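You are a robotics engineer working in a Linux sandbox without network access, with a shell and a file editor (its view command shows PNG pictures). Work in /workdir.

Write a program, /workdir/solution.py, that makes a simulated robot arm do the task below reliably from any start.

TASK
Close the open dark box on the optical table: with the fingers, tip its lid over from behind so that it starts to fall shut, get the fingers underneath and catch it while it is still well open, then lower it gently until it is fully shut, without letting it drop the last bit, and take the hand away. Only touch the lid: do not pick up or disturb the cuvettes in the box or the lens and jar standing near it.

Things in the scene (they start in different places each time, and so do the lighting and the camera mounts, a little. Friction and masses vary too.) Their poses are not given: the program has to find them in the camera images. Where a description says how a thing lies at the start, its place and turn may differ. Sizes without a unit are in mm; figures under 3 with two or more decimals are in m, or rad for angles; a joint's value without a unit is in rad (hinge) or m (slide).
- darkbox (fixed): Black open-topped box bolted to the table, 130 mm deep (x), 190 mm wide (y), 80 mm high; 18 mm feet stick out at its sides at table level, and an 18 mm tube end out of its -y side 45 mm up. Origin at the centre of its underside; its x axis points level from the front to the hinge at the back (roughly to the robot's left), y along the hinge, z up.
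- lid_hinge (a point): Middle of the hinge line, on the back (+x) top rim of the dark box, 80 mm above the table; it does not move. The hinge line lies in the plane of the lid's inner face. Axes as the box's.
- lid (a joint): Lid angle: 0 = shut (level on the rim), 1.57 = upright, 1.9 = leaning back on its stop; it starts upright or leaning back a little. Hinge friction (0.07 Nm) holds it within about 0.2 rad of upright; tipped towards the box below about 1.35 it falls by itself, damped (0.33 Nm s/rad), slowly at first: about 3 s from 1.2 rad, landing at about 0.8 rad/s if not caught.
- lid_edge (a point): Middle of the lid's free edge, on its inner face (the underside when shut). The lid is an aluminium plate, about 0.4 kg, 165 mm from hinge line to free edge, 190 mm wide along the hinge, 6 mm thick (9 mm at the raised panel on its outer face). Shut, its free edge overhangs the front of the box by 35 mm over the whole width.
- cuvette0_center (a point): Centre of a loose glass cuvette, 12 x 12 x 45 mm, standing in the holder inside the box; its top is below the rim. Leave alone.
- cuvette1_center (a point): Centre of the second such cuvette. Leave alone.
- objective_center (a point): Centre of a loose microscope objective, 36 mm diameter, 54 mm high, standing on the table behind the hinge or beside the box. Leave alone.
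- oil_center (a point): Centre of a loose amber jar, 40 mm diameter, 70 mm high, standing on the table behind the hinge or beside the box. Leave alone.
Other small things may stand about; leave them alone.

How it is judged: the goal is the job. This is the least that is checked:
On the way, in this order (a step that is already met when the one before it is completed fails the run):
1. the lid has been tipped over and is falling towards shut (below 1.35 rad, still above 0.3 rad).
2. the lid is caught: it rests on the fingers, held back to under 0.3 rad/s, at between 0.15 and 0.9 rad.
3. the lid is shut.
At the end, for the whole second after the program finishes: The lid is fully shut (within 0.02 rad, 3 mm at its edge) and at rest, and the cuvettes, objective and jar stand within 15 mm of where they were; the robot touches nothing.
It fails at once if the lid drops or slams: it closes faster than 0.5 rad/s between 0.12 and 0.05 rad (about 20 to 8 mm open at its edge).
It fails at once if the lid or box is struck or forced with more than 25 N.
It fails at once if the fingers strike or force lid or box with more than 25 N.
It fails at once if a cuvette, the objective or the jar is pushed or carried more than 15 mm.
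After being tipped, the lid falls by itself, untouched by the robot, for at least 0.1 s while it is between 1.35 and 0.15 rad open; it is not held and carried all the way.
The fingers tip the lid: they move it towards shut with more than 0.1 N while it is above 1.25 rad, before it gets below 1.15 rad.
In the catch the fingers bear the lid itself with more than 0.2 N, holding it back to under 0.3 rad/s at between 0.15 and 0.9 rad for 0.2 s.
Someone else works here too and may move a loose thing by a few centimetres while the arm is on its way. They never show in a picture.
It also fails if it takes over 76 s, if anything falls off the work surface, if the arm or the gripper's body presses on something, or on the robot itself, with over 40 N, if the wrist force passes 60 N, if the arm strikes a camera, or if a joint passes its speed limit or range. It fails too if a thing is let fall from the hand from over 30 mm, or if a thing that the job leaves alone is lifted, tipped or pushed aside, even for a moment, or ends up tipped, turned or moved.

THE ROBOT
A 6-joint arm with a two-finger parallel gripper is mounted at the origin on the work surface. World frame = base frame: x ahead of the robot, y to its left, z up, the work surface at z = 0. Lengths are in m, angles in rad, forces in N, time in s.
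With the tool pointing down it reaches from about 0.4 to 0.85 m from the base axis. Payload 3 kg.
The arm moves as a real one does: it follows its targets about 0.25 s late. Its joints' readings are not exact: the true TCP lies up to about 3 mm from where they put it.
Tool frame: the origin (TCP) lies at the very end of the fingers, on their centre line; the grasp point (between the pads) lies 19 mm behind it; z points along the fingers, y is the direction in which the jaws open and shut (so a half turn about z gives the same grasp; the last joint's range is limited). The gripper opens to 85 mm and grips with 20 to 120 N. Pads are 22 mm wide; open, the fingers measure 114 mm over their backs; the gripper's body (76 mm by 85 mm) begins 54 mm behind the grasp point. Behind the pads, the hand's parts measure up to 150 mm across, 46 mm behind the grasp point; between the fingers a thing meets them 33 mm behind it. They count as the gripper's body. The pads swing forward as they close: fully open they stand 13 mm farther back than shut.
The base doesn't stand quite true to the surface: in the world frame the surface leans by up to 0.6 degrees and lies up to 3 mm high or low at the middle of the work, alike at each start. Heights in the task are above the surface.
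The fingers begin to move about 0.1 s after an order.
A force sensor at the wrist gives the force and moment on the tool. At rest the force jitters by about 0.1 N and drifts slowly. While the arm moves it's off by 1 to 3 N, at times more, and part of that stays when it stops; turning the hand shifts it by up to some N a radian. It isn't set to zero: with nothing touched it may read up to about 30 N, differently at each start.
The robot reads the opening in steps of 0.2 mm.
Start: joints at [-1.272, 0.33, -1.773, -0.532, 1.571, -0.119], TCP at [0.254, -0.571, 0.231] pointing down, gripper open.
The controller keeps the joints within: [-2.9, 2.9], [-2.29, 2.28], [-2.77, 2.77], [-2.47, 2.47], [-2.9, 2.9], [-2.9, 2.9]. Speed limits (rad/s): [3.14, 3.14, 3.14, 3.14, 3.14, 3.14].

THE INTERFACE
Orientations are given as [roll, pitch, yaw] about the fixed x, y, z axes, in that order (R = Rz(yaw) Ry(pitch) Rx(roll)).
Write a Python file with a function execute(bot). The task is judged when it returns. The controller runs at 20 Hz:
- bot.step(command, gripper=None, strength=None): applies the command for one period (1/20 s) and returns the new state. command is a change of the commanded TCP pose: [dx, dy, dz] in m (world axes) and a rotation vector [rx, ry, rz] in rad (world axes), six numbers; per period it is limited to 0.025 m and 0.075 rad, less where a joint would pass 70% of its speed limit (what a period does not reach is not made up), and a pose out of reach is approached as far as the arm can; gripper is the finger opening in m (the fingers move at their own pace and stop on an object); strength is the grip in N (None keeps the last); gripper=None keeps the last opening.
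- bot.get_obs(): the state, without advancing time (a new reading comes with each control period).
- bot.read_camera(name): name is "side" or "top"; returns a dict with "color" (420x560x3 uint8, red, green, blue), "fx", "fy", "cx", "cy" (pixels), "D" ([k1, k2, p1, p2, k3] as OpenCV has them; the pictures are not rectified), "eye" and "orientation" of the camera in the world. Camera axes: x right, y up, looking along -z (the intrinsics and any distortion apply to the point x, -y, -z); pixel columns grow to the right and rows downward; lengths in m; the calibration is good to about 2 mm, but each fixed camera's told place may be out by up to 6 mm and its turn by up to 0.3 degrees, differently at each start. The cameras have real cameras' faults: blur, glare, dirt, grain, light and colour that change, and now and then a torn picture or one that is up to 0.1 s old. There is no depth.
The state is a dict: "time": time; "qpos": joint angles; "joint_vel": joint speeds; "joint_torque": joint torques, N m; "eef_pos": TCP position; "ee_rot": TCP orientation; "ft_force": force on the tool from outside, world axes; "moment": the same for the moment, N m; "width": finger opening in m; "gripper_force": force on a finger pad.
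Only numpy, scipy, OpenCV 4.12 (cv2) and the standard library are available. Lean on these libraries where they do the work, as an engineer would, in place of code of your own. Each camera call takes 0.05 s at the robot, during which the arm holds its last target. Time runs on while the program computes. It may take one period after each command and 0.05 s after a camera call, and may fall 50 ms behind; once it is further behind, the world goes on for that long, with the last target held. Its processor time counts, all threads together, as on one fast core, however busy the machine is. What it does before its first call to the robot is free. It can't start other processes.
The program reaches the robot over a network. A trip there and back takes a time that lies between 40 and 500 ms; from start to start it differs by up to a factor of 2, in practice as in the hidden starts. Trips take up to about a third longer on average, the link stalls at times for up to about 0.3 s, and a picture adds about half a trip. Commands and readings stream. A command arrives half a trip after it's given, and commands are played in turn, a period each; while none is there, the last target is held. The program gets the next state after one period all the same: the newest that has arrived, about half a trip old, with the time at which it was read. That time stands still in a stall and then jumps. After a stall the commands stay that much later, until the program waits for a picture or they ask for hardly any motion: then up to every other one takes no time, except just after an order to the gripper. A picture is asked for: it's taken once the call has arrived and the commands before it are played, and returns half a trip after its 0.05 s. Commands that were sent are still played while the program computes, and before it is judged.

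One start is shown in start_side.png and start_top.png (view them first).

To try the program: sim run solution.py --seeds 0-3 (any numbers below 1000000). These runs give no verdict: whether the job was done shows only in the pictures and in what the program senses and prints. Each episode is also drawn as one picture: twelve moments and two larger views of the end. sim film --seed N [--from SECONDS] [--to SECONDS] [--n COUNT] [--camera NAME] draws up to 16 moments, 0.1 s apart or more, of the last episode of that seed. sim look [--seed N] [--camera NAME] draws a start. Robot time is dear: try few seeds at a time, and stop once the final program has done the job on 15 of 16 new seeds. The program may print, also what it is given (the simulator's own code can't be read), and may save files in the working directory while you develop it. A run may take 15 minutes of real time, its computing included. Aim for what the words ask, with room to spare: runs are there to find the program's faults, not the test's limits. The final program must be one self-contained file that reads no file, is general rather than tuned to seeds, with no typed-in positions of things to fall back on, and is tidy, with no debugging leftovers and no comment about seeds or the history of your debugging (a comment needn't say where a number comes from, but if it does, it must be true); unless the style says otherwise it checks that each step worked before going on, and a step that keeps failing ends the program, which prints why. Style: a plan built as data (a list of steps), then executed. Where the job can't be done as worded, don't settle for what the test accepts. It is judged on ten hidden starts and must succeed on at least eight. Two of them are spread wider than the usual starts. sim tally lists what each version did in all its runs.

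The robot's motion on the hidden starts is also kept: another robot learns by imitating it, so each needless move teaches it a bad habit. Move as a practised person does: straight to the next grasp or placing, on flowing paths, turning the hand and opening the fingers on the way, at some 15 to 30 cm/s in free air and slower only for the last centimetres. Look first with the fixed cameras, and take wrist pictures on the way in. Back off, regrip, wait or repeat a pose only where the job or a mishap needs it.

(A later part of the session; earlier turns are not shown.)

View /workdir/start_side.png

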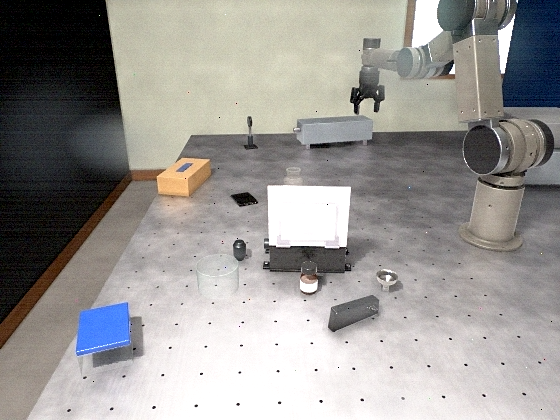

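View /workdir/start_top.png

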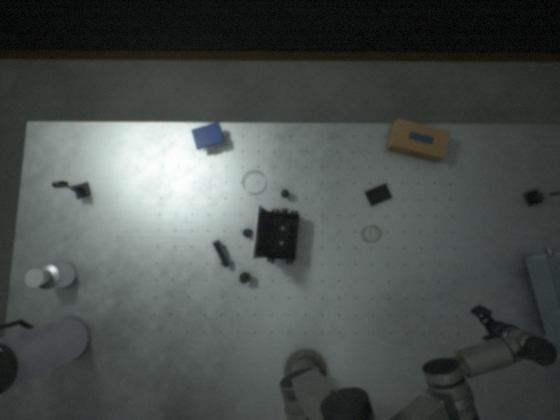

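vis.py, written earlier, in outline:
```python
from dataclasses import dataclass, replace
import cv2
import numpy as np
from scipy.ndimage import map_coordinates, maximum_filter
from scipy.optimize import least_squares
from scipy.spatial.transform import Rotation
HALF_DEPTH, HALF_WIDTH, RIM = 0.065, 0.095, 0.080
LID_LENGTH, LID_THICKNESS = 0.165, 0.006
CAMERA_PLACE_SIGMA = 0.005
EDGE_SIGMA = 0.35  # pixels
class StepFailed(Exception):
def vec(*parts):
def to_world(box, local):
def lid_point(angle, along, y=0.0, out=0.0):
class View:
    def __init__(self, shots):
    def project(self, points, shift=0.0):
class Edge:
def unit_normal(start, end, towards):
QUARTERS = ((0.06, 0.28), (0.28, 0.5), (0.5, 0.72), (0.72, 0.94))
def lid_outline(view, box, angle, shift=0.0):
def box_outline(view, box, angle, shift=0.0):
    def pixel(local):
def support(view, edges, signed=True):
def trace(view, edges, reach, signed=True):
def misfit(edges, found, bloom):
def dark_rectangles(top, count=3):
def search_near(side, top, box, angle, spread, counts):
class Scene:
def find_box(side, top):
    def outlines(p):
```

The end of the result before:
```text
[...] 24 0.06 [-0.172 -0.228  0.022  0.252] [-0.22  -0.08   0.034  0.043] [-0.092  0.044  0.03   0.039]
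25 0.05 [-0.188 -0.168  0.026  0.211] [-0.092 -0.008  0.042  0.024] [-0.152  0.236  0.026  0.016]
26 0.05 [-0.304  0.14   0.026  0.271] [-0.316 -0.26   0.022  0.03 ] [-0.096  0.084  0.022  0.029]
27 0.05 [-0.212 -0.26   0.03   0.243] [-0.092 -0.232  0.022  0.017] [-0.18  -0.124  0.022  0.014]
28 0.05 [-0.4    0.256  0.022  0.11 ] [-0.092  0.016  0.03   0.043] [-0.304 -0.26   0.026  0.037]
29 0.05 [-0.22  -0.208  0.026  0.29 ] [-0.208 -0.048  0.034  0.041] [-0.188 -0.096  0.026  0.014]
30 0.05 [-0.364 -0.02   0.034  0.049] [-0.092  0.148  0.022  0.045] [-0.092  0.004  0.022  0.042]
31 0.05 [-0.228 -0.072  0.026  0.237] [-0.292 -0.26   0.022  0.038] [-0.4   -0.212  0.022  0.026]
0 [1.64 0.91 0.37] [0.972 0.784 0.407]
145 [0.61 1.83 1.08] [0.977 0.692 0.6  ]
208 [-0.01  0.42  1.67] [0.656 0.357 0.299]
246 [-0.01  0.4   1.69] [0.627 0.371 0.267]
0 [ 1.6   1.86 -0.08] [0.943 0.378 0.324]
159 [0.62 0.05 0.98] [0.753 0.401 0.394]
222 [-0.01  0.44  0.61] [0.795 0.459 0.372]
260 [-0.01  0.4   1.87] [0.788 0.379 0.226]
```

```bash
cd /workdir; cat > vis3.py <<'E'
from vis import *
def find_glassware(top, box):
    us, vs = np.arange(-0.32, -0.15, 0.004), np.arange(-0.2, 0.2, 0.004)
    radii, turns = np.arange(0.016, 0.054, 0.006), np.arange(16) * np.pi / 8
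    at = top.project(to_world(box, vec(np.arange(-0.38, -0.09, 0.002)[:, None], np.arange(-0.26, 0.26, 0.002), 0.06)))
    plan = cv2.GaussianBlur(cv2.remap(np.log(top.grey + 10), at.astype(np.float32), None, cv2.INTER_LINEAR), (0, 0), 1.5)
    i = np.rint((us[:, None, None, None] + radii[:, None] * np.cos(turns) + 0.38) / 0.002).astype(int)
    j = np.rint((vs[:, None, None] + radii[:, None] * np.sin(turns) + 0.26) / 0.002).astype(int)
    polar = plan[i, j]
    slope = np.diff(polar, axis=2)
    s=np.sort(slope,axis=-1)
    common = np.maximum(s[...,5],0)+np.maximum(-s[...,10],0)
    best = common.sum(-1)
    dark = polar[:,:,0].mean(-1)-polar[:,:,-1].mean(-1)
    peaks = np.argwhere((best == maximum_filter(best, 21)))
    return [(us[i],vs[j], dark[i,j],best[i,j]) for i, j in peaks]
if __name__=='__main__':
    import pickle,glob,time
    np.set_printoptions(precision=3,suppress=True,linewidth=200)
    for i,f in enumerate(sorted(glob.glob('data/g_*.pkl'))):
        d=pickle.load(open(f,'rb')); s,tp=View(d['side'][:1]),View(d['top'][:1]); sc=find_box(s,tp)
        t=time.time(); o=find_glassware(tp,sc.box); print(i,'%.2f'%(time.time()-t),*np.array(sorted(o,key=lambda a:-a[3])[:4]))
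E
python3 vis3.py
```

```text
0 0.01 [-0.256 -0.18  -0.919  0.724] [-0.288 -0.028  0.045  0.084] [-0.212 -0.068 -0.056  0.039] [-0.312  0.196  0.056  0.039]
1 0.01 [-0.256 -0.164 -1.087  0.882] [-0.24   0.004 -0.028  0.118] [-0.18   0.036  0.096  0.078] [-0.308  0.184  0.045  0.029]
2 0.01 [-0.184  0.004 -0.04   0.032] [-0.288  0.136 -0.042  0.028] [-0.268  0.036 -0.036  0.026] [-0.188  0.12  -0.033  0.024]
3 0.01 [-0.248 -0.184 -0.977  0.765] [-0.22   0.184 -0.083  0.06 ] [-0.192 -0.02   0.09   0.044] [-0.216  0.104 -0.038  0.026]
4 0.01 [-0.22  -0.18  -0.008  0.13 ] [-0.16  -0.2    0.046  0.031] [-0.3    0.032  0.044  0.028] [-0.296  0.132  0.039  0.028]
5 0.01 [-0.244 -0.092 -0.848  0.685] [-0.26   0.064 -0.012  0.11 ] [-0.156  0.184 -0.093  0.072] [-0.236  0.128  0.064  0.042]
6 0.01 [-0.292 -0.2   -0.966  0.802] [-0.224 -0.04   0.02   0.078] [-0.188  0.032  0.102  0.046] [-0.164 -0.144 -0.049  0.037]
7 0.01 [-0.156 -0.168 -1.176  0.884] [-0.184  0.02   0.067  0.031] [-0.208 -0.032 -0.059  0.022] [-0.172  0.192  0.024  0.02 ]
8 0.01 [-0.272  0.056 -0.903  0.747] [-0.208  0.196  0.019  0.103] [-0.292  0.152  0.017  0.018] [-0.184 -0.056  0.02   0.016]
9 0.01 [-0.176 -0.16  -0.075  0.059] [-0.28   0.108  0.045  0.04 ] [-0.32   0.012  0.046  0.038] [-0.32  -0.156 -0.048  0.035]
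10 0.01 [-0.308 -0.176 -0.966  0.821] [-0.296 -0.016  0.005  0.12 ] [-0.156 -0.104 -0.077  0.06 ] [-0.236  0.144  0.049  0.032]
11 0.01 [-0.224 -0.132  0.014  0.066] [-0.208  0.088  0.083  0.049] [-0.22   0.028 -0.074  0.048] [-0.292  0.08   0.056  0.043]
12 0.01 [-0.204  0.196 -0.062  0.044] [-0.304  0.18   0.044  0.033] [-0.184  0.1   -0.073  0.031] [-0.224 -0.188 -0.039  0.026]
13 0.01 [-0.276 -0.112 -0.871  0.695] [-0.276  0.064 -0.036  0.168] [-0.208  0.06   0.051  0.034] [-0.312 -0.02   0.027  0.025]
14 0.01 [-0.296 -0.14   0.032  0.029] [-0.156 -0.052  0.034  0.024] [-0.312 -0.064 -0.029  0.024] [-0.224 -0.092  0.008  0.02 ]
15 0.01 [-0.248 -0.032 -0.836  0.638] [-0.32  -0.168  0.038  0.019] [-0.168  0.16  -0.015  0.018] [-0.316  0.144 -0.02   0.017]
16 0.01 [-0.22  -0.096 -0.001  0.118] [-0.156  0.168 -0.077  0.055] [-0.296  0.12   0.041  0.027] [-0.18  -0.028  0.07   0.025]
17 0.01 [-0.2   -0.124 -0.952  0.799] [-0.208  0.18  -0.083  0.047] [-0.216  0.072 -0.061  0.039] [-0.22   0.012 -0.046  0.036]
18 0.01 [-0.216 -0.06  -1.031  0.833] [-0.156  0.064 -0.062  0.023] [-0.28   0.032  0.019  0.019] [-0.312 -0.2   -0.013  0.015]
19 0.01 [-0.192 -0.16  -0.025  0.024] [-0.196  0.052  0.05   0.021] [-0.32  -0.148 -0.011  0.021] [-0.204 -0.008  0.035  0.018]
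20 0.01 [-0.188  0.196  0.046  0.033] [-0.152 -0.012  0.109  0.031] [-0.172 -0.132  0.047  0.029] [-0.212  0.12   0.033  0.026]
21 0.01 [-0.224 -0.172 -0.918  0.766] [-0.18   0.164  0.082  0.055] [-0.22   0.108 -0.078  0.051] [-0.32   0.104  0.042  0.028]
22 0.01 [-0.184  0.048  0.059  0.027] [-0.32   0.132 -0.034  0.021] [-0.256 -0.032 -0.024  0.018] [-0.184  0.116  0.03   0.016]
23 0.01 [-0.268 -0.2   -0.955  0.75 ] [-0.212 -0.056 -0.006  0.125] [-0.16  -0.156 -0.072  0.057] [-0.232  0.     0.074  0.043]
24 0.01 [-0.176 -0.2   -0.409  0.232] [-0.216 -0.076  0.04   0.104] [-0.152  0.024  0.088  0.034] [-0.168  0.196  0.047  0.028]
25 0.01 [-0.156 -0.152 -0.821  0.668] [-0.172  0.132 -0.063  0.039] [-0.168 -0.048  0.069  0.026] [-0.156  0.028  0.068  0.024]
26 0.01 [-0.276  0.132 -0.997  0.774] [-0.292  0.036  0.03   0.023] [-0.296 -0.02   0.     0.018] [-0.152 -0.196 -0.022  0.014]
27 0.01 [-0.22  -0.2    0.311  0.059] [-0.236 -0.124 -0.053  0.045] [-0.172 -0.12  -0.076  0.044] [-0.18   0.1    0.076  0.041]
28 0.01 [-0.168 -0.064  0.106  0.024] [-0.24  -0.188  0.026  0.014] [-0.18   0.032  0.037  0.014] [-0.16  -0.192 -0.007  0.012]
29 0.01 [-0.216 -0.2   -1.005  0.651] [-0.208 -0.048 -0.006  0.072] [-0.192  0.164  0.054  0.047] [-0.196  0.048 -0.068  0.038]
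30 0.01 [-0.152  0.084  0.074  0.029] [-0.152  0.156  0.077  0.023] [-0.256 -0.192 -0.031  0.021] [-0.196  0.176  0.036  0.021]
31 0.01 [-0.2   -0.064 -0.899  0.75 ] [-0.184  0.112 -0.072  0.048] [-0.3    0.116  0.032  0.024] [-0.292  0.052  0.023  0.02 ]
```

```bash
cd /workdir; cat > solution.py <<'E'
"""Close the dark box: tip its lid from behind, catch it, and lower it until it is shut.

The closed fingers point down and towards the hinge. They reach over the lid and pull it
past its balance, swing round its free edge while it falls, and wait underneath. Then they
follow the edge's arc down past the rim, within the lid's overhang, and back away.
"""
from collections import deque
from dataclasses import dataclass
from itertools import product
from typing import Callable, NamedTuple, Optional

import cv2
import numpy as np
from scipy.interpolate import PchipInterpolator
from scipy.ndimage import gaussian_filter1d, map_coordinates, maximum_filter
from scipy.optimize import least_squares
from scipy.spatial.transform import Rotation

cv2.setNumThreads(1)

# Box and lid. Box frame: x from the front to the hinge, y along the hinge, z up.
HALF_DEPTH, HALF_WIDTH, RIM = 0.065, 0.095, 0.080
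LID_LENGTH, LID_THICKNESS = 0.165, 0.006

# Cameras.
CAMERA_PLACE_SIGMA = 0.005
EDGE_SIGMA = 0.35  # pixels
QUARTERS = ((0.06, 0.28), (0.28, 0.5), (0.5, 0.72), (0.72, 0.94))
GLASS_HEIGHT = 0.14  # allowed for, as the top camera cannot measure it

# Arm, with link lengths fitted to its joint and TCP readings.
SHOULDER_HEIGHT, SIDE_OFFSET = 0.2755, 0.0742
UPPER_ARM, FOREARM, WRIST_LINK, HAND_LENGTH = 0.3619, 0.3148, 0.232, 0.2269
LAST_JOINT_LIMIT = 2.9
PAD_HALF_WIDTH = 0.011
FINGER_GAP = 0.004
# The closed hand as spheres: distance behind the TCP, sideways offset, radius.
HAND_SPHERES = np.array([(0.045, 0.0, 0.025), (0.075, -0.042, 0.024), (0.075, 0.042, 0.024),
                         (0.105, 0.0, 0.045), (0.14, 0.0, 0.044), (0.18, 0.0, 0.042)])

# Motion.
PERIOD = 0.05
MAX_SHIFT, MAX_TURN = 0.024, 0.07  # per period
ACCELERATION, CORNERING = 1.0, 1.8
LEAD = 0.13  # targets run this far ahead in time, so that the lagging arm keeps to curves
FREE_SPEED, SWING_SPEED, PUSH_SPEED = 0.28, 0.25, 0.11
FORCE_LIMIT = 16.0

# The job. Pitch is the slope of the fingers below level.
TIP_PITCH, CATCH_PITCH = np.radians(63), np.radians(48)
RELEASE_ANGLE, CATCH_ANGLE = 1.21, 0.62
LID_LOAD = 0.6  # least change of force that counts as the lid landing on or leaving the fingers
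ATTEMPTS = 3


class StepFailed(Exception):
    """A step did not have its effect; it may be tried again."""


class JobFailed(Exception):
    """Something went wrong that trying again cannot mend."""


# ------------------------------------------------------------------ geometry

def vec(*parts):
    """Stack coordinates, which may be arrays of alternatives, along a last axis."""
    return np.stack(np.broadcast_arrays(*parts), axis=-1)


def to_world(box, local):
    """Box-frame points (..., 3) in the world; box is (x, y, yaw)."""
    x, y, yaw = box
    c, s = np.cos(yaw), np.sin(yaw)
    u, v, w = np.moveaxis(np.asarray(local), -1, 0)
    return vec(x + c * u - s * v, y + s * u + c * v, w)


def lid_point(angle, along, y=0.0, out=0.0):
    """Box-frame point `along` the lid from the hinge and `out` from its inner face."""
    c, s = np.cos(angle), np.sin(angle)
    return vec(HALF_DEPTH - along * c + out * s, y, RIM + along * s + out * c)


# -------------------------------------------------------------------- seeing

class View:
    """One picture with its camera's geometry."""

    def __init__(self, shot):
        self.eye = np.asarray(shot["eye"], float)
        self.axes = Rotation.from_euler("xyz", shot["orientation"]).as_matrix() * [1, -1, -1]
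        self.focal = np.array([shot["fx"], shot["fy"]])
        self.centre = np.array([shot["cx"], shot["cy"]])
        self.grey = cv2.cvtColor(shot["color"].astype(np.float32), cv2.COLOR_RGB2GRAY)
        if np.any(shot["D"]):
            matrix = np.array([[shot["fx"], 0, shot["cx"]], [0, shot["fy"], shot["cy"]], [0, 0, 1]])
            self.grey = cv2.undistort(self.grey, matrix, np.asarray(shot["D"], float))
        self.log = np.log(self.grey + 10)
        smooth = cv2.GaussianBlur(cv2.medianBlur(self.log, 3), (0, 0), 1.3)
        down, across = np.gradient(smooth)
        self.edges = vec(across, down) / np.sqrt(across ** 2 + down ** 2 + 0.03 ** 2)[..., None]

    def project(self, points, shift=0.0):
        """Pixels of world points, with the camera moved by `shift`."""
        q = (points - self.eye - shift) @ self.axes
        return self.centre + self.focal * q[..., :2] / q[..., 2:]

    def resample(self, grid):
        """Log brightness at a grid of world points."""
        at = self.project(grid).astype(np.float32)
        return cv2.remap(self.log, at, None, cv2.INTER_LINEAR, borderMode=cv2.BORDER_REPLICATE)


class Edge(NamedTuple):
    """An edge of the model as it should appear in a picture."""
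    start: np.ndarray
    end: np.ndarray
    normal: np.ndarray  # towards the brighter side
    doubt: float  # pixels by which shading may move the edge that is seen
    spans: tuple  # stretches, as shares of its length, clear of feet, tube and hinge blocks


class Scene(NamedTuple):
    box: np.ndarray  # x, y, yaw
    angle: float
    side_shift: np.ndarray  # correction to the side camera's told place


def unit_normal(start, end, towards):
    d = end - start
    n = vec(d[..., 1], -d[..., 0]) / np.linalg.norm(d, axis=-1, keepdims=True)
    return n * np.sign((n * (towards - start)).sum(-1, keepdims=True))


def lid_outline(view, box, angle, shift=0.0):
    """Outline of the lid's bright outer face: side, free edge, side, hinge edge."""
    corners = [(0, -HALF_WIDTH), (LID_LENGTH, -HALF_WIDTH), (LID_LENGTH, HALF_WIDTH), (0, HALF_WIDTH)]
    inner, outer = ([view.project(to_world(box, lid_point(angle, a, y, out)), shift) for a, y in corners]
                    for out in (0.0, LID_THICKNESS))
    middle = sum(outer) / 4
    edges = []
    for i, spans in enumerate([QUARTERS] * 3 + [((0.3, 0.5), (0.5, 0.7))]):
        j = (i + 1) % 4
        normal = unit_normal(outer[i], outer[j], middle)
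        flank_seen = ((inner[i] - outer[i]) * normal).sum(-1, keepdims=True) < 0
        edges.append(Edge(np.where(flank_seen, inner[i], outer[i]),
                          np.where(flank_seen, inner[j], outer[j]), normal, 0.0, spans))
    return edges


def box_outline(view, box, angle, shift=0.0):
    """Outline of the dark inside of box and lid from above: side, front, side, lid's free edge."""
    def pixel(local):
        return view.project(to_world(box, local), shift)

    corners = [(HALF_DEPTH, -HALF_WIDTH), (-HALF_DEPTH, -HALF_WIDTH),
               (-HALF_DEPTH, HALF_WIDTH), (HALF_DEPTH, HALF_WIDTH)]
    rim, base = ([pixel(vec(x, y, z)) for x, y in corners] for z in (RIM, 0.0))
    middle = sum(rim) / 4
    walls = [(((0.28, 0.36), (0.64, 0.72)), 0.7), (QUARTERS, 0.0), (((0.35, 0.65),), 0.7)]
    edges = []
    for i, (spans, doubt) in enumerate(walls):
        normal = -unit_normal(rim[i], rim[i + 1], middle)
        # A wall that is in view may look dark or lit, so the edge lies between rim and base.
        half_wall = np.maximum(((base[i] - rim[i]) * normal).sum(-1, keepdims=True), 0) / 2
        edges.append(Edge(rim[i] + normal * half_wall, rim[i + 1] + normal * half_wall,
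                          normal, half_wall[..., 0] + doubt, spans))
    tips = [pixel(lid_point(angle, LID_LENGTH, y)) for y in (HALF_WIDTH, -HALF_WIDTH)]
    edges.append(Edge(*tips, -unit_normal(*tips, middle), 0.2, QUARTERS))
    return edges


def support(view, edges, signed=True):
    """How well a picture shows these edges, from about 0 (not at all) to 1."""
    shares = np.linspace(0.08, 0.92, 10)[:, None]
    last_pixel = np.array(view.grey.shape[::-1]) - 1
    scores = []
    for e in edges:
        at = e.start[..., None, :] + shares * (e.end - e.start)[..., None, :]
        at = np.clip(np.rint(at).astype(int), 0, last_pixel)
        score = (view.edges[at[..., 1], at[..., 0]] * e.normal[..., None, :]).sum(-1)
        scores.append((score if signed else abs(score)).mean(-1))
    return sum(scores) / len(scores)


def trace(view, edges, reach):
    """Find the edges within `reach` pixels, finely: a list of (edge index, pixel, weight)."""
    offsets = np.arange(-reach - 1, reach + 1.01, 0.25)
    found = []
    for index, e in enumerate(edges):
        for span in e.spans:
            line = e.start + np.linspace(*span, 12)[:, None] * (e.end - e.start)
            at = line[:, None] + offsets[:, None] * e.normal
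            profile = map_coordinates(view.grey, [at[..., 1], at[..., 0]], order=1, mode="nearest").mean(0)
            rise = profile[8:] - profile[:-8]
            peak = rise.argmax()
            if 0 < peak < len(rise) - 1 and rise[peak] > 0.04 * profile.mean():
                crest = np.maximum(rise - 0.7 * rise[peak], 0) * (abs(np.arange(len(rise)) - peak) <= 6)
                pixel = line.mean(0) + np.average(offsets[4:-4], weights=crest) * e.normal
                found.append((index, pixel, 1 / np.hypot(EDGE_SIGMA, e.doubt)))
    return found


def misfit(edges, found, bloom):
    """Weighted distances of traced points from their edges; bright areas spread by `bloom`."""
    return [weight * ((pixel - edges[i].start) @ edges[i].normal + bloom) for i, pixel, weight in found]


def dark_rectangles(top, count=3):
    """The likeliest box poses within the arm's reach, from the top picture alone."""
    cell = 0.006
    xs, ys = np.arange(0.15, 1.05, cell), np.arange(-0.55, 0.6, cell)
    plan = top.resample(vec(xs[:, None], ys, RIM))
    gx, gy = np.mgrid[-25:26, -25:26] * cell
    yaws = np.radians(np.arange(6, 175, 8))
    contrast = []
    for yaw in yaws:
        u, v = gx * np.cos(yaw) + gy * np.sin(yaw), gy * np.cos(yaw) - gx * np.sin(yaw)
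        beyond = np.maximum(abs(u) - HALF_DEPTH, abs(v) - HALF_WIDTH)
        inside, border = beyond < 0, (beyond > 0) & (beyond < 0.025)
        contrast.append(cv2.filter2D(plan, -1, border / border.sum() - inside / inside.sum()))
    best, which = np.max(contrast, axis=0), np.argmax(contrast, axis=0)
    peaks = np.argwhere(best == maximum_filter(best, 21))
    peaks = peaks[np.argsort(-best[tuple(peaks.T)])[:count]]
    return [(xs[i], ys[j], yaws[which[i, j]]) for i, j in peaks]


def search_near(side, top, box, angle, spread, counts):
    """Best (score, box, lid angle) on a grid of changes in box x, box y, yaw and lid angle."""
    grid = np.meshgrid(*[np.linspace(-s, s, n) for s, n in zip(spread, counts)])
    du, dv, turn, tilt = (g.ravel() for g in grid)
    x, y, _ = to_world(box, vec(du, dv, 0.0)).T
    boxes, angles = np.array([x, y, box[2] + turn]), angle + tilt
    score = support(side, lid_outline(side, boxes, angles)) + support(top, box_outline(top, boxes, angles))
    k = score.argmax()
    return score[k], boxes[:, k], angles[k]


def find_box(side, top):
    """Fit box pose and lid angle to both views, allowing for each camera's placement error."""
    guesses = [search_near(side, top, box, 1.68, (0.04, 0.012, 0.16, 0.18), (11, 5, 5, 5))
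               for box in dark_rectangles(top)]
    _, box, angle = max(guesses, key=lambda guess: guess[0])
    _, box, angle = search_near(side, top, box, angle, (0.012, 0.006, 0.09, 0.12), (7, 5, 7, 7))

    # Unknowns: box pose (3), lid angle, the two cameras' shifts (3 each) and their blooms.
    p = np.r_[box, angle, np.zeros(8)]
    prior = np.r_[[CAMERA_PLACE_SIGMA] * 6, 0.4, 0.3]

    def outlines(q):
        return lid_outline(side, q[:3], q[3], q[4:7]), box_outline(top, q[:3], q[3], q[7:10])

    def residuals(q, on_lid, on_box):
        lid, dark = outlines(q)
        softened = np.arcsinh(np.r_[misfit(lid, on_lid, q[10]), misfit(dark, on_box, q[11])])
        return np.r_[softened, q[4:] / prior]

    for reach in (5, 3, 2.5):
        lid, dark = outlines(p)
        found = trace(side, lid, reach), trace(top, dark, reach + 1)
        p = least_squares(residuals, p, args=found, max_nfev=6,
                          x_scale=np.r_[0.005, 0.005, 0.03, 0.03, prior]).x
    lid, dark = outlines(p)
    agreeing = np.sum(abs(residuals(p, *found)[:-len(prior)]) < 1.5)
    if support(side, lid) < 0.45 or support(top, dark) < 0.65 or agreeing < 18 or not 1.35 < p[3] < 2.0:
        raise StepFailed("the pictures do not show an open box clearly")
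    return Scene(p[:3], p[3], p[4:7])


def find_glassware(top, box):
    """Glass vessels in front of the box, which show as faint rings: (x, y, radius, belief) each."""
    cell = 0.004
    us, vs = np.arange(-0.36, -0.10, cell), np.arange(-0.22, 0.22, cell)
    ground = to_world(box, vec(us[:, None], vs, GLASS_HEIGHT / 2))
    plan = top.resample(ground)
    gx, gy = np.mgrid[-15:16, -15:16] * cell
    distance, sector = np.hypot(gx, gy), np.floor(np.arctan2(gy, gx) / np.pi * 4) % 8
    radii = np.arange(0.026, 0.044, cell)
    rings = []
    for radius in radii:
        line = np.exp(-((distance - radius) / 0.005) ** 2)
        beside = np.exp(-((abs(distance - radius) - 0.011) / 0.004) ** 2)
        arcs = [cv2.filter2D(plan, -1, beside * part / beside[part].sum() - line * part / line[part].sum())
                for part in (sector == k for k in range(8))]
        rings.append(np.sort(arcs, axis=0)[1:4].mean(0))
    best, which = np.max(rings, axis=0), np.argmax(rings, axis=0)
    see_through = cv2.blur(plan, (7, 7)) > np.median(plan) - 0.45
    clear_of_box = us[:, None] < -0.16
    peaks = np.argwhere((best == maximum_filter(best, 15)) & (best > 0.011) & see_through & clear_of_box)
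    return [(*ground[i, j, :2], radii[which[i, j]], min(best[i, j] / 0.04, 1) ** 2) for i, j in peaks]


def read_lid_angle(side, scene):
    """The lid's angle in a side picture of the box."""
    angles = np.arange(-0.05, 1.95, 0.01)
    outline = lid_outline(side, scene.box, angles, scene.side_shift)
    return angles[gaussian_filter1d(support(side, outline[:3], signed=False), 1).argmax()]


# --------------------------------------------------------------------- paths

class Waypoint(NamedTuple):
    pos: np.ndarray
    rot: Rotation
    speed: float  # on the way to this point


@dataclass
class Lane:
    """Where along the lid's edge the hand works, and the paths it takes there.

    `lean` tilts the hand sideways within the plane of the fingers' flanks, which thus stay
    parallel to the edge. Hand poses are given by a lid angle, the `depth` by which the
    fingers reach past the lid's edge, and the `gap` between their flank and that edge.
    """
    box: np.ndarray
    y: float
    lean: float

    def pose(self, local, pitch, speed):
        rot = Rotation.from_euler("ZYX", [self.box[2], np.pi / 2 + pitch, self.lean])
        return Waypoint(to_world(self.box, local), rot, speed)

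    def at_edge(self, edge, pitch, depth, above, speed):
        c, s = np.cos(pitch), np.sin(pitch)
        return self.pose(edge + depth * vec(c, 0, -s) + above * vec(s, 0, c), pitch, speed)

    def behind(self, angle, depth, gap, speed):
        edge = lid_point(angle, LID_LENGTH, self.y, LID_THICKNESS)
        return self.at_edge(edge, TIP_PITCH, depth, PAD_HALF_WIDTH + gap, speed)

    def under(self, angle, depth, gap, speed):
        edge = lid_point(angle, LID_LENGTH, self.y)
        return self.at_edge(edge, CATCH_PITCH, depth, -PAD_HALF_WIDTH - gap, speed)

    def outside(self, angle, speed):
        """Clear of the circle that the lid's edge sweeps."""
        pitch = np.interp(angle, [CATCH_ANGLE, RELEASE_ANGLE], [CATCH_PITCH, TIP_PITCH])
        return self.pose(lid_point(angle, LID_LENGTH + 0.027, self.y), pitch, speed)

    def tip_path(self, start, release):
        """Over the lid, down behind it, pull it to `release`, and round its edge to underneath."""
        # The depth shrinks during the pull, so that the edge cannot wedge against the fingers.
        pull = zip(np.linspace(start, release, 4), (0.027, 0.025, 0.022, 0.017))
        return [self.behind(start, -0.038, -0.04, FREE_SPEED),
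                self.behind(start, -0.012, 0.010, FREE_SPEED),
                self.behind(start, 0.019, 0.026, 0.18),
                self.behind(start, 0.028, 0.015, PUSH_SPEED),
                *[self.behind(angle, depth, 0, PUSH_SPEED) for angle, depth in pull],
                self.behind(release - 0.02, -0.008, 0, SWING_SPEED),
                self.outside(release - 0.2, SWING_SPEED),
                self.outside(CATCH_ANGLE + 0.12, SWING_SPEED),
                self.under(CATCH_ANGLE, -0.008, 0.004, SWING_SPEED),
                self.under(CATCH_ANGLE, 0.028, 0, SWING_SPEED)]

    def return_path(self):
        """From the catching pose back out and up, for another try at tipping."""
        return [self.outside(angle, SWING_SPEED) for angle in (CATCH_ANGLE, 1.0)]

    def lower_path(self, spare):
        """Along the edge's arc, easing outwards against wedging, and on by `spare` once it is shut."""
        arc = ((0.46, 0.028, 0.06), (0.3, 0.028, 0.06), (0.2, 0.027, 0.045),
               (0.1, 0.0255, 0.032), (0.0, 0.024, 0.032))
        return [*[self.under(angle, depth, 0, speed) for angle, depth, speed in arc], self.below(spare)]

    def below(self, spare):
        return self.under(0.0, 0.024 + 0.4 * spare, spare, 0.024)

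    def leave_path(self, spare):
        """Out from under the overhang, then up."""
        out = self.under(0.0, -0.012, spare, 0.15)
        return [out, Waypoint(out.pos + (0, 0, 0.09) - 0.02 * out.rot.apply((0, 0, 1)), out.rot, SWING_SPEED)]


def arm_strain(points):
    """How far these poses go into the last reserve of the arm's reach and its last joint."""
    axes = np.array([p.rot.as_matrix() for p in points])
    x, y, z = np.moveaxis(axes, -1, 0)
    wrist = np.array([p.pos for p in points]) - HAND_LENGTH * z
    heading = np.arctan2(wrist[:, 1], wrist[:, 0]) - np.arcsin(SIDE_OFFSET / np.hypot(*wrist[:, :2].T))
    across = vec(-np.sin(heading), np.cos(heading), 0.0)
    link = np.cross(z, across)
    link /= np.linalg.norm(link, axis=1, keepdims=True)
    span = np.linalg.norm(wrist - WRIST_LINK * link - SIDE_OFFSET * across - (0, 0, SHOULDER_HEIGHT), axis=1)
    last_joint = np.arctan2(-(link * y).sum(1), (link * x).sum(1))
    return (max(span.max() - (UPPER_ARM + FOREARM - 0.03), 0)
            + 0.1 * max(abs(last_joint).max() - (LAST_JOINT_LIMIT - 0.2), 0))


def crowding(points, glassware):
    """How far the hand in these poses comes inside a safety margin round the glassware."""
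    back, aside, size = HAND_SPHERES.T
    centres = np.array([p.pos + p.rot.apply(vec(0.0, aside, -back)) for p in points])
    total = 0.0
    for x, y, radius, belief in glassware:
        beside = np.hypot(centres[..., 0] - x, centres[..., 1] - y) - radius
        above = np.maximum(centres[..., 2] - GLASS_HEIGHT, 0)
        clearance = np.where(beside > 0, np.hypot(beside, above), above + 0.2 * beside) - size
        total += belief * max(0.02 - clearance.min(), 0)
    return total


def choose_lane(scene, glassware):
    """The most central, upright lane that the arm reaches well and that keeps off glassware."""
    def cost(lane):
        low = [lane.below(0.012), *lane.leave_path(0.012)]
        high = [lane.outside(CATCH_ANGLE, 0), lane.behind(scene.angle, 0.02, 0.026, 0)]
        return (0.01 * abs(lane.y) + 0.004 * abs(lane.lean)
                + 2 * arm_strain(low + high) + crowding(low, glassware))

    options = product(np.linspace(-0.06, 0.06, 5), np.radians([-14, 0, 14]))
    return min((Lane(scene.box, y, lean) for y, lean in options), key=cost)


def timed_path(pos, rot, waypoints):
    """Targets, one a period, along a smooth curve from (pos, rot) through the waypoints."""
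    places = np.array([pos] + [w.pos for w in waypoints])
    turns = np.array([np.zeros(3)] + [(w.rot * rot.inv()).as_rotvec() for w in waypoints])
    knots = np.r_[0, np.cumsum(np.linalg.norm(np.diff(places, axis=0), axis=1))]
    along = np.linspace(0, knots[-1], int(knots[-1] / 0.001) + 3)
    curve = PchipInterpolator(knots, np.c_[places, turns])(along)

    chords = np.diff(curve[:, :3], axis=0)
    lengths = np.linalg.norm(chords, axis=1)
    bend = np.linalg.norm(np.diff(chords / lengths[:, None], axis=0), axis=1) / lengths[1:]
    cap = np.array([w.speed for w in waypoints])[np.searchsorted(knots, along[1:-1]) - 1]
    squared = np.r_[0, np.minimum(cap ** 2, CORNERING / (gaussian_filter1d(bend, 3) + 1e-6)), 0]
    gain = 2 * ACCELERATION * np.r_[0, np.cumsum(lengths)]
    squared = np.minimum(np.minimum.accumulate(squared - gain) + gain,
                         np.minimum.accumulate((squared + gain)[::-1])[::-1] - gain)
    speed = np.sqrt(np.maximum(squared, 0))
    times = np.r_[0, np.cumsum(2 * lengths / (speed[1:] + speed[:-1]))]

    ticks = np.arange(-PERIOD, times[-1] + 3 * PERIOD, PERIOD)
    poses = gaussian_filter1d(vec(*[np.interp(ticks, times, c) for c in curve.T]), 0.7, axis=0, mode="nearest")
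    poses = np.vstack([(poses + LEAD * np.gradient(poses, PERIOD, axis=0))[1:-1], curve[-1]])
    return [(p[:3], Rotation.from_rotvec(p[3:]) * rot) for p in poses]


def limited(vector, size):
    return vector * min(1.0, size / (np.linalg.norm(vector) + 1e-12))


class Arm:
    """Streams targets to the robot and keeps its latest readings."""

    def __init__(self, bot):
        self.bot = bot
        self.state = bot.get_obs()
        self.pos = np.array(self.state["eef_pos"], float)
        self.rot = Rotation.from_euler("xyz", self.state["ee_rot"])
        self.forces = deque([np.array(self.state["ft_force"])], maxlen=3)

    def force(self):
        return np.mean(self.forces, axis=0)

    def lag(self):
        return np.linalg.norm(self.pos - self.state["eef_pos"])

    def aim(self, pos, rot):
        shift = limited(pos - self.pos, MAX_SHIFT)
        turn = limited((rot * self.rot.inv()).as_rotvec(), MAX_TURN)
        before = self.state["time"]
        self.state = self.bot.step(np.r_[shift, turn], gripper=FINGER_GAP)
        self.pos, self.rot = self.pos + shift, Rotation.from_rotvec(turn) * self.rot
        if self.state["time"] > before:
            self.forces.append(np.array(self.state["ft_force"]))

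    def follow(self, waypoints):
        free = self.force()
        for pos, rot in timed_path(self.pos, self.rot, waypoints):
            self.aim(pos, rot)
            if np.linalg.norm(self.force() - free) > FORCE_LIMIT:
                raise JobFailed("the hand ran into something")

    def hold_until(self, done, timeout):
        """Hold the target until done() is true; False if that takes longer than `timeout`."""
        for _ in range(round(timeout / PERIOD)):
            if done():
                return True
            self.aim(self.pos, self.rot)
        return done()

    def arrive(self, within):
        if not self.hold_until(lambda: self.lag() < within, 2.5):
            raise JobFailed(f"the hand stopped {self.lag() * 1000:.0f} mm from its target")


# ------------------------------------------------------------------- the job

class Job:
    """The actions and checks that the plan is made of, and what they have found out."""

    def __init__(self, bot):
        self.bot = bot
        self.arm = Arm(bot)
        self.scene = self.lane = self.lid_angle = self.loaded = None
        self.spare = 0.012  # how far the fingers go on below the shut lid

    def view(self, name):
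        return View(self.bot.read_camera(name))

    def see_lid(self):
        return read_lid_angle(self.view("side"), self.scene)

    def load_since(self, force):
        """Growth of the wrist force in the direction in which the caught lid presses."""
        press = to_world((0, 0, self.scene.box[2]), vec(-np.sin(CATCH_ANGLE), 0, -np.cos(CATCH_ANGLE)))
        return (self.arm.force() - force) @ press

    def look(self, attempt):
        side, top = self.view("side"), self.view("top")
        self.scene = find_box(side, top)
        self.lid_angle = self.scene.angle
        self.lane = choose_lane(self.scene, find_glassware(top, self.scene.box))

    def tip_and_get_under(self, attempt):
        way_back = self.lane.return_path() if attempt else []
        self.arm.follow(way_back + self.lane.tip_path(self.lid_angle, RELEASE_ANGLE - 0.07 * attempt))

    def check_caught(self):
        """Wait for the lid's weight; if it is not felt to land, look where the lid is."""
        arm = self.arm
        arm.arrive(0.0015)
        arm.hold_until(lambda: False, 0.1)
        free = arm.force()
        for looks in range(6):
            if arm.hold_until(lambda: self.load_since(free) > LID_LOAD, 0.5 if looks else 1.8):
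                break
            before, self.lid_angle = self.lid_angle, self.see_lid()
            if looks and abs(self.lid_angle - before) < 0.025:
                if abs(self.lid_angle - CATCH_ANGLE) < 0.2:
                    break
                if self.lid_angle > 1.3 and looks > 2:
                    raise StepFailed(f"the lid stays open at {self.lid_angle:.2f} rad")
                if self.lid_angle < CATCH_ANGLE:
                    raise JobFailed("the lid fell past the fingers")
        else:
            raise JobFailed("the lid did not come to rest on the fingers")
        arm.hold_until(lambda: False, 0.2)
        self.loaded = arm.force()

    def lower(self, attempt):
        if attempt:
            self.spare += 0.005
        self.arm.follow([self.lane.below(self.spare)] if attempt else self.lane.lower_path(self.spare))

    def check_set_down(self):
        """The fingers are relieved of the lid's weight once it rests on the rim."""
        self.arm.arrive(0.002)
        if not self.arm.hold_until(lambda: self.load_since(self.loaded) < -LID_LOAD, 0.8):
            if self.see_lid() > 0.02:
                raise StepFailed("the lid still rests on the fingers")

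    def leave(self, attempt):
        if not attempt:
            self.arm.follow(self.lane.leave_path(self.spare))

    def check_shut(self):
        angle = self.see_lid()
        self.arm.arrive(0.01)
        if angle > 0.05:
            raise StepFailed(f"the lid does not look shut (seen at {angle:.2f} rad)")


class Step(NamedTuple):
    name: str
    action: Callable
    check: Optional[Callable]


PLAN = [
    Step("find the box", Job.look, None),  # find_box checks its own fit
    Step("tip the lid and catch it", Job.tip_and_get_under, Job.check_caught),
    Step("lower the lid", Job.lower, Job.check_set_down),
    Step("take the hand away", Job.leave, Job.check_shut),
]


def perform(job, step):
    for attempt in range(ATTEMPTS):
        try:
            step.action(job, attempt)
            if step.check:
                step.check(job)
            return
        except StepFailed as problem:
            print(f"{step.name}, try {attempt + 1}: {problem}")
    raise JobFailed(f"it failed {ATTEMPTS} times")


def execute(bot):
    job = Job(bot)
    for step in PLAN:
        try:
            perform(job, step)
        except JobFailed as problem:
            print(f"Stopped at '{step.name}': {problem}")
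            return
    print("The lid is shut.")
E
cat > off.py <<'E'
import pickle,glob,time
from solution import *
import solution as S
np.set_printoptions(precision=3,suppress=True,linewidth=200)
def ik(pos,rot):
    x,y,z=rot.as_matrix().T; w=pos-HAND_LENGTH*z; r=np.hypot(*w[:2]); q1=np.arctan2(w[1],w[0])-np.arcsin(SIDE_OFFSET/r)
    n=np.array([-np.sin(q1),np.cos(q1),0]); e=np.array([np.cos(q1),np.sin(q1),0]); l=np.cross(z,n); l/=np.linalg.norm(l)
    p=w-WRIST_LINK*l-[0,0,SHOULDER_HEIGHT]; rho,h=p@e,p[2]; D=np.hypot(rho,h)
    q3=-np.arccos(np.clip((D*D-UPPER_ARM**2-FOREARM**2)/2/UPPER_ARM/FOREARM,-1,1)); q2=np.arctan2(rho,h)-np.arctan2(FOREARM*np.sin(-q3),UPPER_ARM+FOREARM*np.cos(q3))
    return np.array([q1,q2,q3,np.arctan2(l@e,l[2])-q2+q3,np.pi/2+np.arcsin(z@n),np.arctan2(-l@y,l@x),D])
p0=np.array([.2536,-.571,.2307]); r0=Rotation.from_euler('xyz',[np.pi,0,-1.153])
def full(sc,lane):
    T=[];p,r=p0,r0
    for w in (lane.tip_path(sc.angle,RELEASE_ANGLE),lane.lower_path(.012),lane.leave_path(.012)):
        t=timed_path(p,r,w); T+=t; p,r=t[-1]
    return T
if __name__=='__main__':
  for i,f in enumerate(sorted(glob.glob('data/g_*.pkl'))):
    d=pickle.load(open(f,'rb')); t=time.process_time(); s,tp=View(d['side'][0]),View(d['top'][0]); sc=find_box(s,tp); g=find_glassware(tp,sc.box); lane=choose_lane(sc,g); t=time.process_time()-t
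    c,sn=np.cos(sc.box[2]),np.sin(sc.box[2])
    print(i,'%.2f'%t,sc.box,'lane %.2f %.2f'%(lane.y,lane.lean),'crowd %.3f'%crowding([lane.below(.012),*lane.leave_path(.012)],[(*a[:3],1) for a in g if a[3]>.1]),*[np.r_[np.array([[c,sn],[-sn,c]])@(np.array(a[:2])-sc.box[:2]),a[2:]] for a in g])
  for x,y,yaw in product((.42,.56,.72),(-.14,.24),(35,60,120,145)):
    sc=Scene(np.array([x,y,np.radians(yaw)]),1.7,0); lane=choose_lane(sc,[]); T=full(sc,lane); Q=np.array([ik(*t) for t in T])
    print(x,y,yaw,'%.2f %.2f'%(lane.y,lane.lean),len(T),Q.min(0)[1:6].round(2),Q.max(0)[1:],abs(np.diff(Q[:,:6],axis=0)).max().round(3))
E
OMP_NUM_THREADS=1 python3 off.py
```

```text
0 0.26 [0.631 0.019 1.246] lane 0.06 0.24 crowd 0.000 [-0.316 -0.22   0.026  1.   ] [-0.288 -0.028  0.034  0.341] [-0.224 -0.22   0.038  1.   ] [-0.196 -0.04   0.034  0.128]
1 0.29 [ 0.612 -0.027  1.388] lane -0.06 -0.24 crowd 0.003 [-0.24   0.008  0.034  1.   ]
2 0.24 [0.581 0.226 2.423] lane 0.00 0.00 crowd 0.000 [-0.36   0.216  0.026  0.128]
3 0.26 [ 0.481 -0.124  1.845] lane 0.00 0.00 crowd 0.000 [-0.236  0.216  0.03   0.179] [-0.2    0.172  0.03   0.212]
4 0.26 [0.572 0.02  0.835] lane 0.00 0.00 crowd 0.000 [-0.22  -0.176  0.034  1.   ]
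5 0.25 [ 0.663 -0.021  1.389] lane -0.03 0.00 crowd 0.000 [-0.256  0.064  0.034  1.   ]
6 0.26 [ 0.49  -0.048  1.692] lane 0.06 0.24 crowd 0.000 [-0.344  0.216  0.026  0.094] [-0.328 -0.216  0.03   0.525] [-0.224 -0.04   0.034  0.897] [-0.164  0.216  0.034  0.077]
7 0.25 [ 0.617 -0.076  1.145] lane 0.00 0.00 crowd 0.000 [-0.204 -0.22   0.034  1.   ]
8 0.25 [ 0.691 -0.004  1.874] lane 0.03 0.00 crowd 0.000 [-0.356  0.048  0.042  1.   ] [-0.204  0.196  0.034  0.296]
9 0.26 [0.488 0.094 1.318] lane 0.03 0.00 crowd 0.000 [-0.36  -0.2    0.026  0.165] [-0.36  -0.12   0.026  0.2  ] [-0.328 -0.156  0.03   1.   ] [-0.176 -0.156  0.038  0.138] [-0.168 -0.116  0.034  0.106]
10 0.27 [0.553 0.033 1.524] lane 0.03 0.00 crowd 0.000 [-0.36  -0.004  0.038  0.103] [-0.292 -0.016  0.034  1.   ] [-0.176 -0.104  0.026  0.081]
11 0.26 [ 0.532 -0.004  1.119] lane 0.00 0.00 crowd 0.000 [-0.36  -0.22   0.03   0.085] [-0.224 -0.128  0.034  0.422]
12 0.29 [0.626 0.222 1.09 ] lane 0.00 0.00 crowd 0.000
13 0.24 [ 0.694 -0.014  1.304] lane -0.03 0.00 crowd 0.000 [-0.272  0.06   0.034  1.   ]
14 0.27 [0.578 0.193 1.643] lane 0.00 0.00 crowd 0.000 [-0.36  -0.216  0.026  0.172]
15 0.25 [ 0.596 -0.056  1.931] lane 0.00 0.00 crowd 0.000 [-0.296  0.216  0.026  0.094]
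16 0.26 [ 0.557 -0.031  1.137] lane 0.03 0.00 crowd 0.000 [-0.36  -0.012  0.026  0.083] [-0.36   0.16   0.038  0.131] [-0.356  0.216  0.026  0.085] [-0.216 -0.096  0.034  1.   ] [-0.172  0.152  0.026  0.166]
17 0.25 [ 0.619 -0.063  1.427] lane -0.06 -0.24 crowd 0.011 [-0.196  0.032  0.038  0.137]
18 0.27 [ 0.611 -0.109  1.798] lane 0.00 0.00 crowd 0.000 [-0.356 -0.22   0.034  1.   ]
19 0.26 [0.624 0.1   1.446] lane 0.00 0.00 crowd 0.000 [-0.36  -0.084  0.026  0.169] [-0.36   0.016  0.034  1.   ]
20 0.26 [ 0.548 -0.067  0.897] lane 0.00 0.00 crowd 0.000
21 0.25 [ 0.549 -0.101  1.6  ] lane 0.00 0.00 crowd 0.000 [-0.324  0.216  0.042  0.092] [-0.208 -0.22   0.038  0.426]
22 0.24 [0.602 0.103 1.776] lane 0.00 0.00 crowd 0.000 [-0.36   0.12   0.038  0.847]
23 0.26 [ 0.45  -0.077  1.817] lane 0.06 0.00 crowd 0.000 [-0.284  0.216  0.026  0.184] [-0.244  0.216  0.038  0.151] [-0.208 -0.056  0.034  1.   ] [-0.188  0.216  0.026  0.118]
24 0.26 [ 0.565 -0.025  1.172] lane 0.03 0.00 crowd 0.000 [-0.216 -0.08   0.034  1.   ]
25 0.24 [ 0.564 -0.115  1.518] lane 0.00 0.00 crowd 0.000 [-0.172 -0.22   0.042  0.186]
26 0.27 [0.639 0.017 2.237] lane 0.00 0.24 crowd 0.000 [-0.36   0.156  0.042  1.   ]
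27 0.26 [ 0.461 -0.091  1.59 ] lane 0.00 0.00 crowd 0.000
28 0.29 [0.5   0.144 0.979] lane 0.00 0.00 crowd 0.000
29 0.28 [ 0.52  -0.054  1.521] lane 0.06 0.24 crowd 0.046 [-0.356  0.216  0.026  0.097] [-0.304 -0.22   0.034  0.115] [-0.208 -0.048  0.034  1.   ] [-0.188 -0.096  0.026  0.124] [-0.188  0.06   0.026  0.083] [-0.176  0.016  0.034  0.107]
30 0.26 [0.442 0.082 1.828] lane 0.00 0.00 crowd 0.000 [-0.36 -0.02  0.03  1.  ]
31 0.25 [ 0.628 -0.096  1.715] lane -0.03 0.00 crowd 0.000 [-0.344 -0.196  0.034  0.221] [-0.34  -0.092  0.03   0.085] [-0.184  0.096  0.034  0.089] [-0.176  0.136  0.034  0.118]
0.42 -0.14 35 0.00 0.00 177 [-0.36 -2.82 -1.88  1.57 -0.11] [ 0.799 -1.778 -0.295  2.316  2.169  0.428] 0.141
0.42 -0.14 60 0.00 0.00 177 [-0.23 -2.41 -0.84  1.57 -0.11] [ 0.425 -1.776 -0.138  2.226  1.706  0.429] 0.067
0.42 -0.14 120 0.00 0.00 177 [-0.3  -2.18 -0.53  1.56 -0.12] [ 0.685 -1.214  0.475  1.833  0.554  0.557] 0.077
0.42 -0.14 145 0.00 0.00 177 [-0.32 -2.14 -0.53  1.51 -0.12] [ 0.782 -0.981  0.607  1.634  0.123  0.597] 0.089
0.42 0.24 35 -0.06 -0.24 200 [-0.59 -3.14 -4.48  1.57 -0.11] [ 2.689 -1.78  -0.021  2.314  2.723  0.428] 0.679
0.42 0.24 60 0.00 0.00 203 [-0.68 -3.14 -3.81  1.57 -0.11] [ 2.066 -1.78  -0.077  2.285  2.562  0.428] 0.412
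0.42 0.24 120 0.00 0.00 203 [-0.25 -2.25 -0.63  1.56 -0.12] [ 0.513 -1.778  0.051  2.18   1.483  0.428] 0.053
0.42 0.24 145 0.00 0.00 203 [-0.24 -2.16 -0.53  1.54 -0.12] [ 0.636 -1.398  0.31   2.013  0.994  0.519] 0.06
0.56 -0.14 35 0.00 0.00 182 [-0.02 -2.53 -1.91  1.57 -0.11] [ 0.929 -1.777 -0.336  2.319  2.267  0.428] 0.081
0.56 -0.14 60 0.00 0.00 182 [ 0.1  -2.13 -0.94  1.57 -0.11] [ 0.651 -1.752 -0.2    2.289  1.812  0.435] 0.065
0.56 -0.14 120 0.06 0.00 178 [-0.03 -1.96 -0.53  1.57 -0.12] [ 0.926 -0.679  0.698  1.85   0.575  0.638] 0.094
0.56 -0.14 145 0.06 0.24 177 [-0.02 -1.92 -0.53  1.57 -0.12] [ 1.284 -0.     1.067  1.84   0.047  0.692] 0.206
0.56 0.24 35 -0.06 -0.24 204 [-0.33 -2.66 -2.42  1.57 -0.11] [ 1.213 -1.628 -0.124  2.277  2.684  0.466] 0.123
0.56 0.24 60 0.00 0.00 206 [-0.31 -2.61 -2.3   1.57 -0.11] [ 1.146 -1.777 -0.243  2.261  2.476  0.428] 0.098
0.56 0.24 120 0.00 0.00 207 [ 0.13 -1.85 -0.53  1.57 -0.12] [ 0.764 -1.334  0.139  2.182  1.372  0.532] 0.052
0.56 0.24 145 0.00 0.00 206 [ 0.08 -1.88 -0.53  1.55 -0.12] [ 0.992 -0.579  0.667  2.004  0.89   0.649] 0.088
0.72 -0.14 35 0.00 0.00 189 [ 0.19 -2.1  -1.7   1.57 -0.11] [ 1.045 -1.272 -0.342  2.276  2.336  0.545] 0.077
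0.72 -0.14 60 0.00 0.00 189 [ 0.33 -1.77 -0.87  1.57 -0.11] [ 0.906 -1.335 -0.183  2.321  1.885  0.532] 0.061
0.72 -0.14 120 0.06 0.24 186 [ 0.29 -1.77 -0.53  1.57 -0.11] [ 1.445 -0.     0.885  2.111  0.669  0.716] 0.231
0.72 -0.14 145 0.06 0.24 186 [ 0.33 -1.77 -0.53  1.57 -0.12] [ 1.464 -0.     1.002  1.897  0.16   0.825] 0.391
0.72 0.24 35 -0.03 -0.24 211 [-0.12 -2.17 -1.96  1.57 -0.11] [ 1.162 -0.903 -0.199  2.237  2.689  0.609] 0.095
0.72 0.24 60 0.00 0.00 211 [-0.   -2.08 -1.77  1.57 -0.11] [ 1.103 -1.121 -0.303  2.244  2.412  0.574] 0.07
0.72 0.24 120 0.06 0.00 209 [ 0.3  -1.77 -0.53  1.57 -0.11] [ 1.018 -0.683  0.447  2.166  1.268  0.638] 0.062
0.72 0.24 145 0.06 0.24 207 [ 0.25 -1.78 -0.53  1.57 -0.12] [ 1.455 -0.     0.84   2.152  0.778  0.714] 0.23
```

```bash
cd /workdir; python3 - <<'E'
s=open('solution.py').read()
def rep(a,b):
    global s
    assert s.count(a)==1,a
    s=s.replace(a,b)
rep("LAST_JOINT_LIMIT = 2.9\n","JOINT_COMFORT = np.array([2.6, 2.0, 2.5, 2.1, 2.6, 2.7])  # the joints' ranges less a reserve\n")
rep("FREE_SPEED, SWING_SPEED, PUSH_SPEED = 0.28, 0.25, 0.11\n","FREE_SPEED, SWING_SPEED, PUSH_SPEED = 0.28, 0.25, 0.11\nJOINT_SPEED = 1.3\n")
rep("TIP_PITCH, CATCH_PITCH = np.radians(63), np.radians(48)\n","CATCH_PITCHES = np.radians([48, 56])  # the steeper one only where room or reach is short\nTIP_STEEPER_BY = np.radians(15)\n")
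rep("    lean: float\n","    lean: float\n    pitch: float\n")
rep("edge, TIP_PITCH, depth","edge, self.pitch + TIP_STEEPER_BY, depth")
rep("""        return self.at_edge(edge, CATCH_PITCH, depth, -PAD_HALF_WIDTH - gap, speed)""","""        # Steeper fingers go deeper, to reach equally far under the overhang.
        depth *= np.cos(CATCH_PITCHES[0]) / np.cos(self.pitch)
        return self.at_edge(edge, self.pitch, depth, -PAD_HALF_WIDTH - gap, speed)""")
rep("pitch = np.interp(angle, [CATCH_ANGLE, RELEASE_ANGLE], [CATCH_PITCH, TIP_PITCH])","pitch = self.pitch + np.interp(angle, [CATCH_ANGLE, RELEASE_ANGLE], [0, TIP_STEEPER_BY])")
a=s.index("def arm_strain"); b=s.index("def crowding")
s=s[:a]+'''def joint_angles(places, axes):
    """Inverse kinematics, elbow up, of TCP places (n, 3) and axes (n, 3, 3); also the reach to spare."""
    x, y, z = np.moveaxis(axes, -1, 0)
    wrist = places - HAND_LENGTH * z
    heading = np.arctan2(wrist[:, 1], wrist[:, 0]) - np.arcsin(SIDE_OFFSET / np.hypot(*wrist[:, :2].T))
    ahead, across = vec(np.cos(heading), np.sin(heading), 0.0), vec(-np.sin(heading), np.cos(heading), 0.0)
    link = np.cross(z, across)
    link /= np.linalg.norm(link, axis=1, keepdims=True)
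    joint4 = wrist - WRIST_LINK * link
    out, up = (joint4 * ahead).sum(1), joint4[:, 2] - SHOULDER_HEIGHT
    span = np.hypot(out, up)
    elbow = np.arccos(np.clip((span ** 2 - UPPER_ARM ** 2 - FOREARM ** 2) / (2 * UPPER_ARM * FOREARM), -1, 1))
    shoulder = np.arctan2(out, up) - np.arctan2(FOREARM * np.sin(elbow), UPPER_ARM + FOREARM * np.cos(elbow))
    link_slope = np.arctan2((link * ahead).sum(1), link[:, 2])
    joints = vec(heading, shoulder, -elbow, link_slope - shoulder - elbow, np.arccos(-(z * across).sum(1)),
                 np.arctan2(-(link * y).sum(1), (link * x).sum(1)))
    return joints, UPPER_ARM + FOREARM - span


def arm_strain(points):
    """How far these poses go into the reserve of the arm's reach and of its joints' ranges."""
    joints, spare_reach = joint_angles(np.array([p.pos for p in points]),
                                       np.array([p.rot.as_matrix() for p in points]))
    return max(0.025 - spare_reach.min(), 0) + 0.1 * max((abs(joints) - JOINT_COMFORT).max(), 0)


'''+s[b:]
a=s.index("        high = [lane.outside"); b=s.index("def timed_path")
s=s[:a]+'''        high = [lane.outside(CATCH_ANGLE + 0.12, 0), lane.behind(scene.angle, 0.02, 0.026, 0)]
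        return (0.01 * abs(lane.y) + 0.08 * abs(lane.lean) ** 3 + 0.04 * (lane.pitch - CATCH_PITCHES[0])
                + arm_strain(low + high) + crowding(low, glassware))

    options = product(np.linspace(-0.06, 0.06, 5), np.radians([-24, -14, 0, 14, 24]), CATCH_PITCHES)
    return min((Lane(scene.box, *option) for option in options), key=cost)


'''+s[b:]
rep("""    squared = np.r_[0, np.minimum(cap""","""    joints, _ = joint_angles(curve[:, :3], (Rotation.from_rotvec(curve[:, 3:]) * rot).as_matrix())
    cap = np.minimum(cap, (JOINT_SPEED * lengths / (abs(np.diff(joints, axis=0)).max(1) + 1e-9))[1:])
    squared = np.r_[0, np.minimum(cap""")
rep("    clear_of_box = us[:, None] < -0.16\n","    clear_of_box = us[:, None] < -0.18\n")
open('solution.py','w').write(s)
s=open('off.py').read()
s=s[:s.index("  for x,y,yaw in product")].replace("'lane %.2f %.2f'%(lane.y,lane.lean)","'lane %.2f %.2f %.2f'%(lane.y,lane.lean,lane.pitch)").replace(",*[np.r_[np.array([[c,sn],[-sn,c]])@(np.array(a[:2])-sc.box[:2]),a[2:]] for a in g]","")+'''
  rng=np.random.default_rng(0); bad=0
  for k in range(300):
    x,y,yaw=rng.uniform([.42,-.14,40],[.72,.24,140])
    sc=Scene(np.array([x,y,np.radians(yaw)]),1.7,0); lane=choose_lane(sc,[]); T=full(sc,lane); Q=np.array([ik(*t) for t in T])
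    if Q[:,6].max()>.672 or (abs(Q[:,:6])>[2.9,2.28,2.72,2.42,2.9,2.88]).any() or abs(np.diff(Q[:,:6],axis=0)).max()>.108:
      bad+=1;print('%.2f %.2f %.0f'%(x,y,yaw),'%.2f %.2f %.2f'%(lane.y,lane.lean,lane.pitch),len(T),Q.min(0)[1:6].round(2),Q.max(0)[1:],abs(np.diff(Q[:,:6],axis=0)).max().round(3))
  print(bad)
'''
open('off.py','w').write(s)
E
OMP_NUM_THREADS=1 python3 off.py
```

```text
0 0.27 [0.631 0.019 1.246] lane 0.06 0.24 0.84 crowd 0.000
1 0.26 [ 0.612 -0.027  1.388] lane -0.06 -0.24 0.84 crowd 0.003
2 0.24 [0.581 0.226 2.423] lane 0.00 0.00 0.84 crowd 0.000
3 0.26 [ 0.481 -0.124  1.845] lane 0.00 0.00 0.84 crowd 0.000
4 0.27 [0.572 0.02  0.835] lane -0.03 0.00 0.84 crowd 0.000
5 0.26 [ 0.663 -0.021  1.389] lane -0.03 0.00 0.84 crowd 0.000
6 0.27 [ 0.49  -0.048  1.692] lane 0.06 0.00 0.84 crowd 0.002
7 0.26 [ 0.617 -0.076  1.145] lane 0.00 0.00 0.84 crowd 0.000
8 0.26 [ 0.691 -0.004  1.874] lane 0.03 0.00 0.84 crowd 0.000
9 0.27 [0.488 0.094 1.318] lane 0.00 0.00 0.84 crowd 0.000
10 0.27 [0.553 0.033 1.524] lane 0.03 0.00 0.84 crowd 0.000
11 0.27 [ 0.532 -0.004  1.119] lane 0.00 0.00 0.84 crowd 0.000
12 0.26 [0.626 0.222 1.09 ] lane 0.00 0.00 0.84 crowd 0.000
13 0.24 [ 0.694 -0.014  1.304] lane -0.03 0.00 0.84 crowd 0.000
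14 0.26 [0.578 0.193 1.643] lane 0.00 0.00 0.84 crowd 0.000
15 0.27 [ 0.596 -0.056  1.931] lane 0.00 0.00 0.84 crowd 0.000
16 0.26 [ 0.557 -0.031  1.137] lane 0.03 0.00 0.84 crowd 0.000
17 0.25 [ 0.619 -0.063  1.427] lane -0.06 -0.24 0.84 crowd 0.011
18 0.26 [ 0.611 -0.109  1.798] lane 0.00 0.00 0.84 crowd 0.000
19 0.27 [0.624 0.1   1.446] lane 0.00 0.00 0.84 crowd 0.000
20 0.27 [ 0.548 -0.067  0.897] lane 0.00 0.00 0.84 crowd 0.000
21 0.26 [ 0.549 -0.101  1.6  ] lane 0.00 0.00 0.84 crowd 0.000
22 0.25 [0.602 0.103 1.776] lane 0.00 0.00 0.84 crowd 0.000
23 0.31 [ 0.45  -0.077  1.817] lane 0.06 0.00 0.84 crowd 0.000
24 0.27 [ 0.565 -0.025  1.172] lane 0.03 0.00 0.84 crowd 0.000
25 0.26 [ 0.564 -0.115  1.518] lane 0.00 0.00 0.84 crowd 0.000
26 0.27 [0.639 0.017 2.237] lane 0.00 0.24 0.84 crowd 0.000
27 0.31 [ 0.461 -0.091  1.59 ] lane 0.00 0.00 0.84 crowd 0.000
28 0.28 [0.5   0.144 0.979] lane -0.06 -0.24 0.84 crowd 0.000
29 0.30 [ 0.52  -0.054  1.521] lane 0.06 0.24 0.84 crowd 0.000
30 0.28 [0.442 0.082 1.828] lane 0.00 0.00 0.84 crowd 0.000
31 0.26 [ 0.628 -0.096  1.715] lane -0.03 0.00 0.84 crowd 0.000
0.43 0.13 42 -0.06 -0.42 0.84 196 [-0.28 -2.73 -1.38  1.56 -0.11] [ 0.563 -1.778  0.137  2.374  2.279  0.428] 0.091
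1
```

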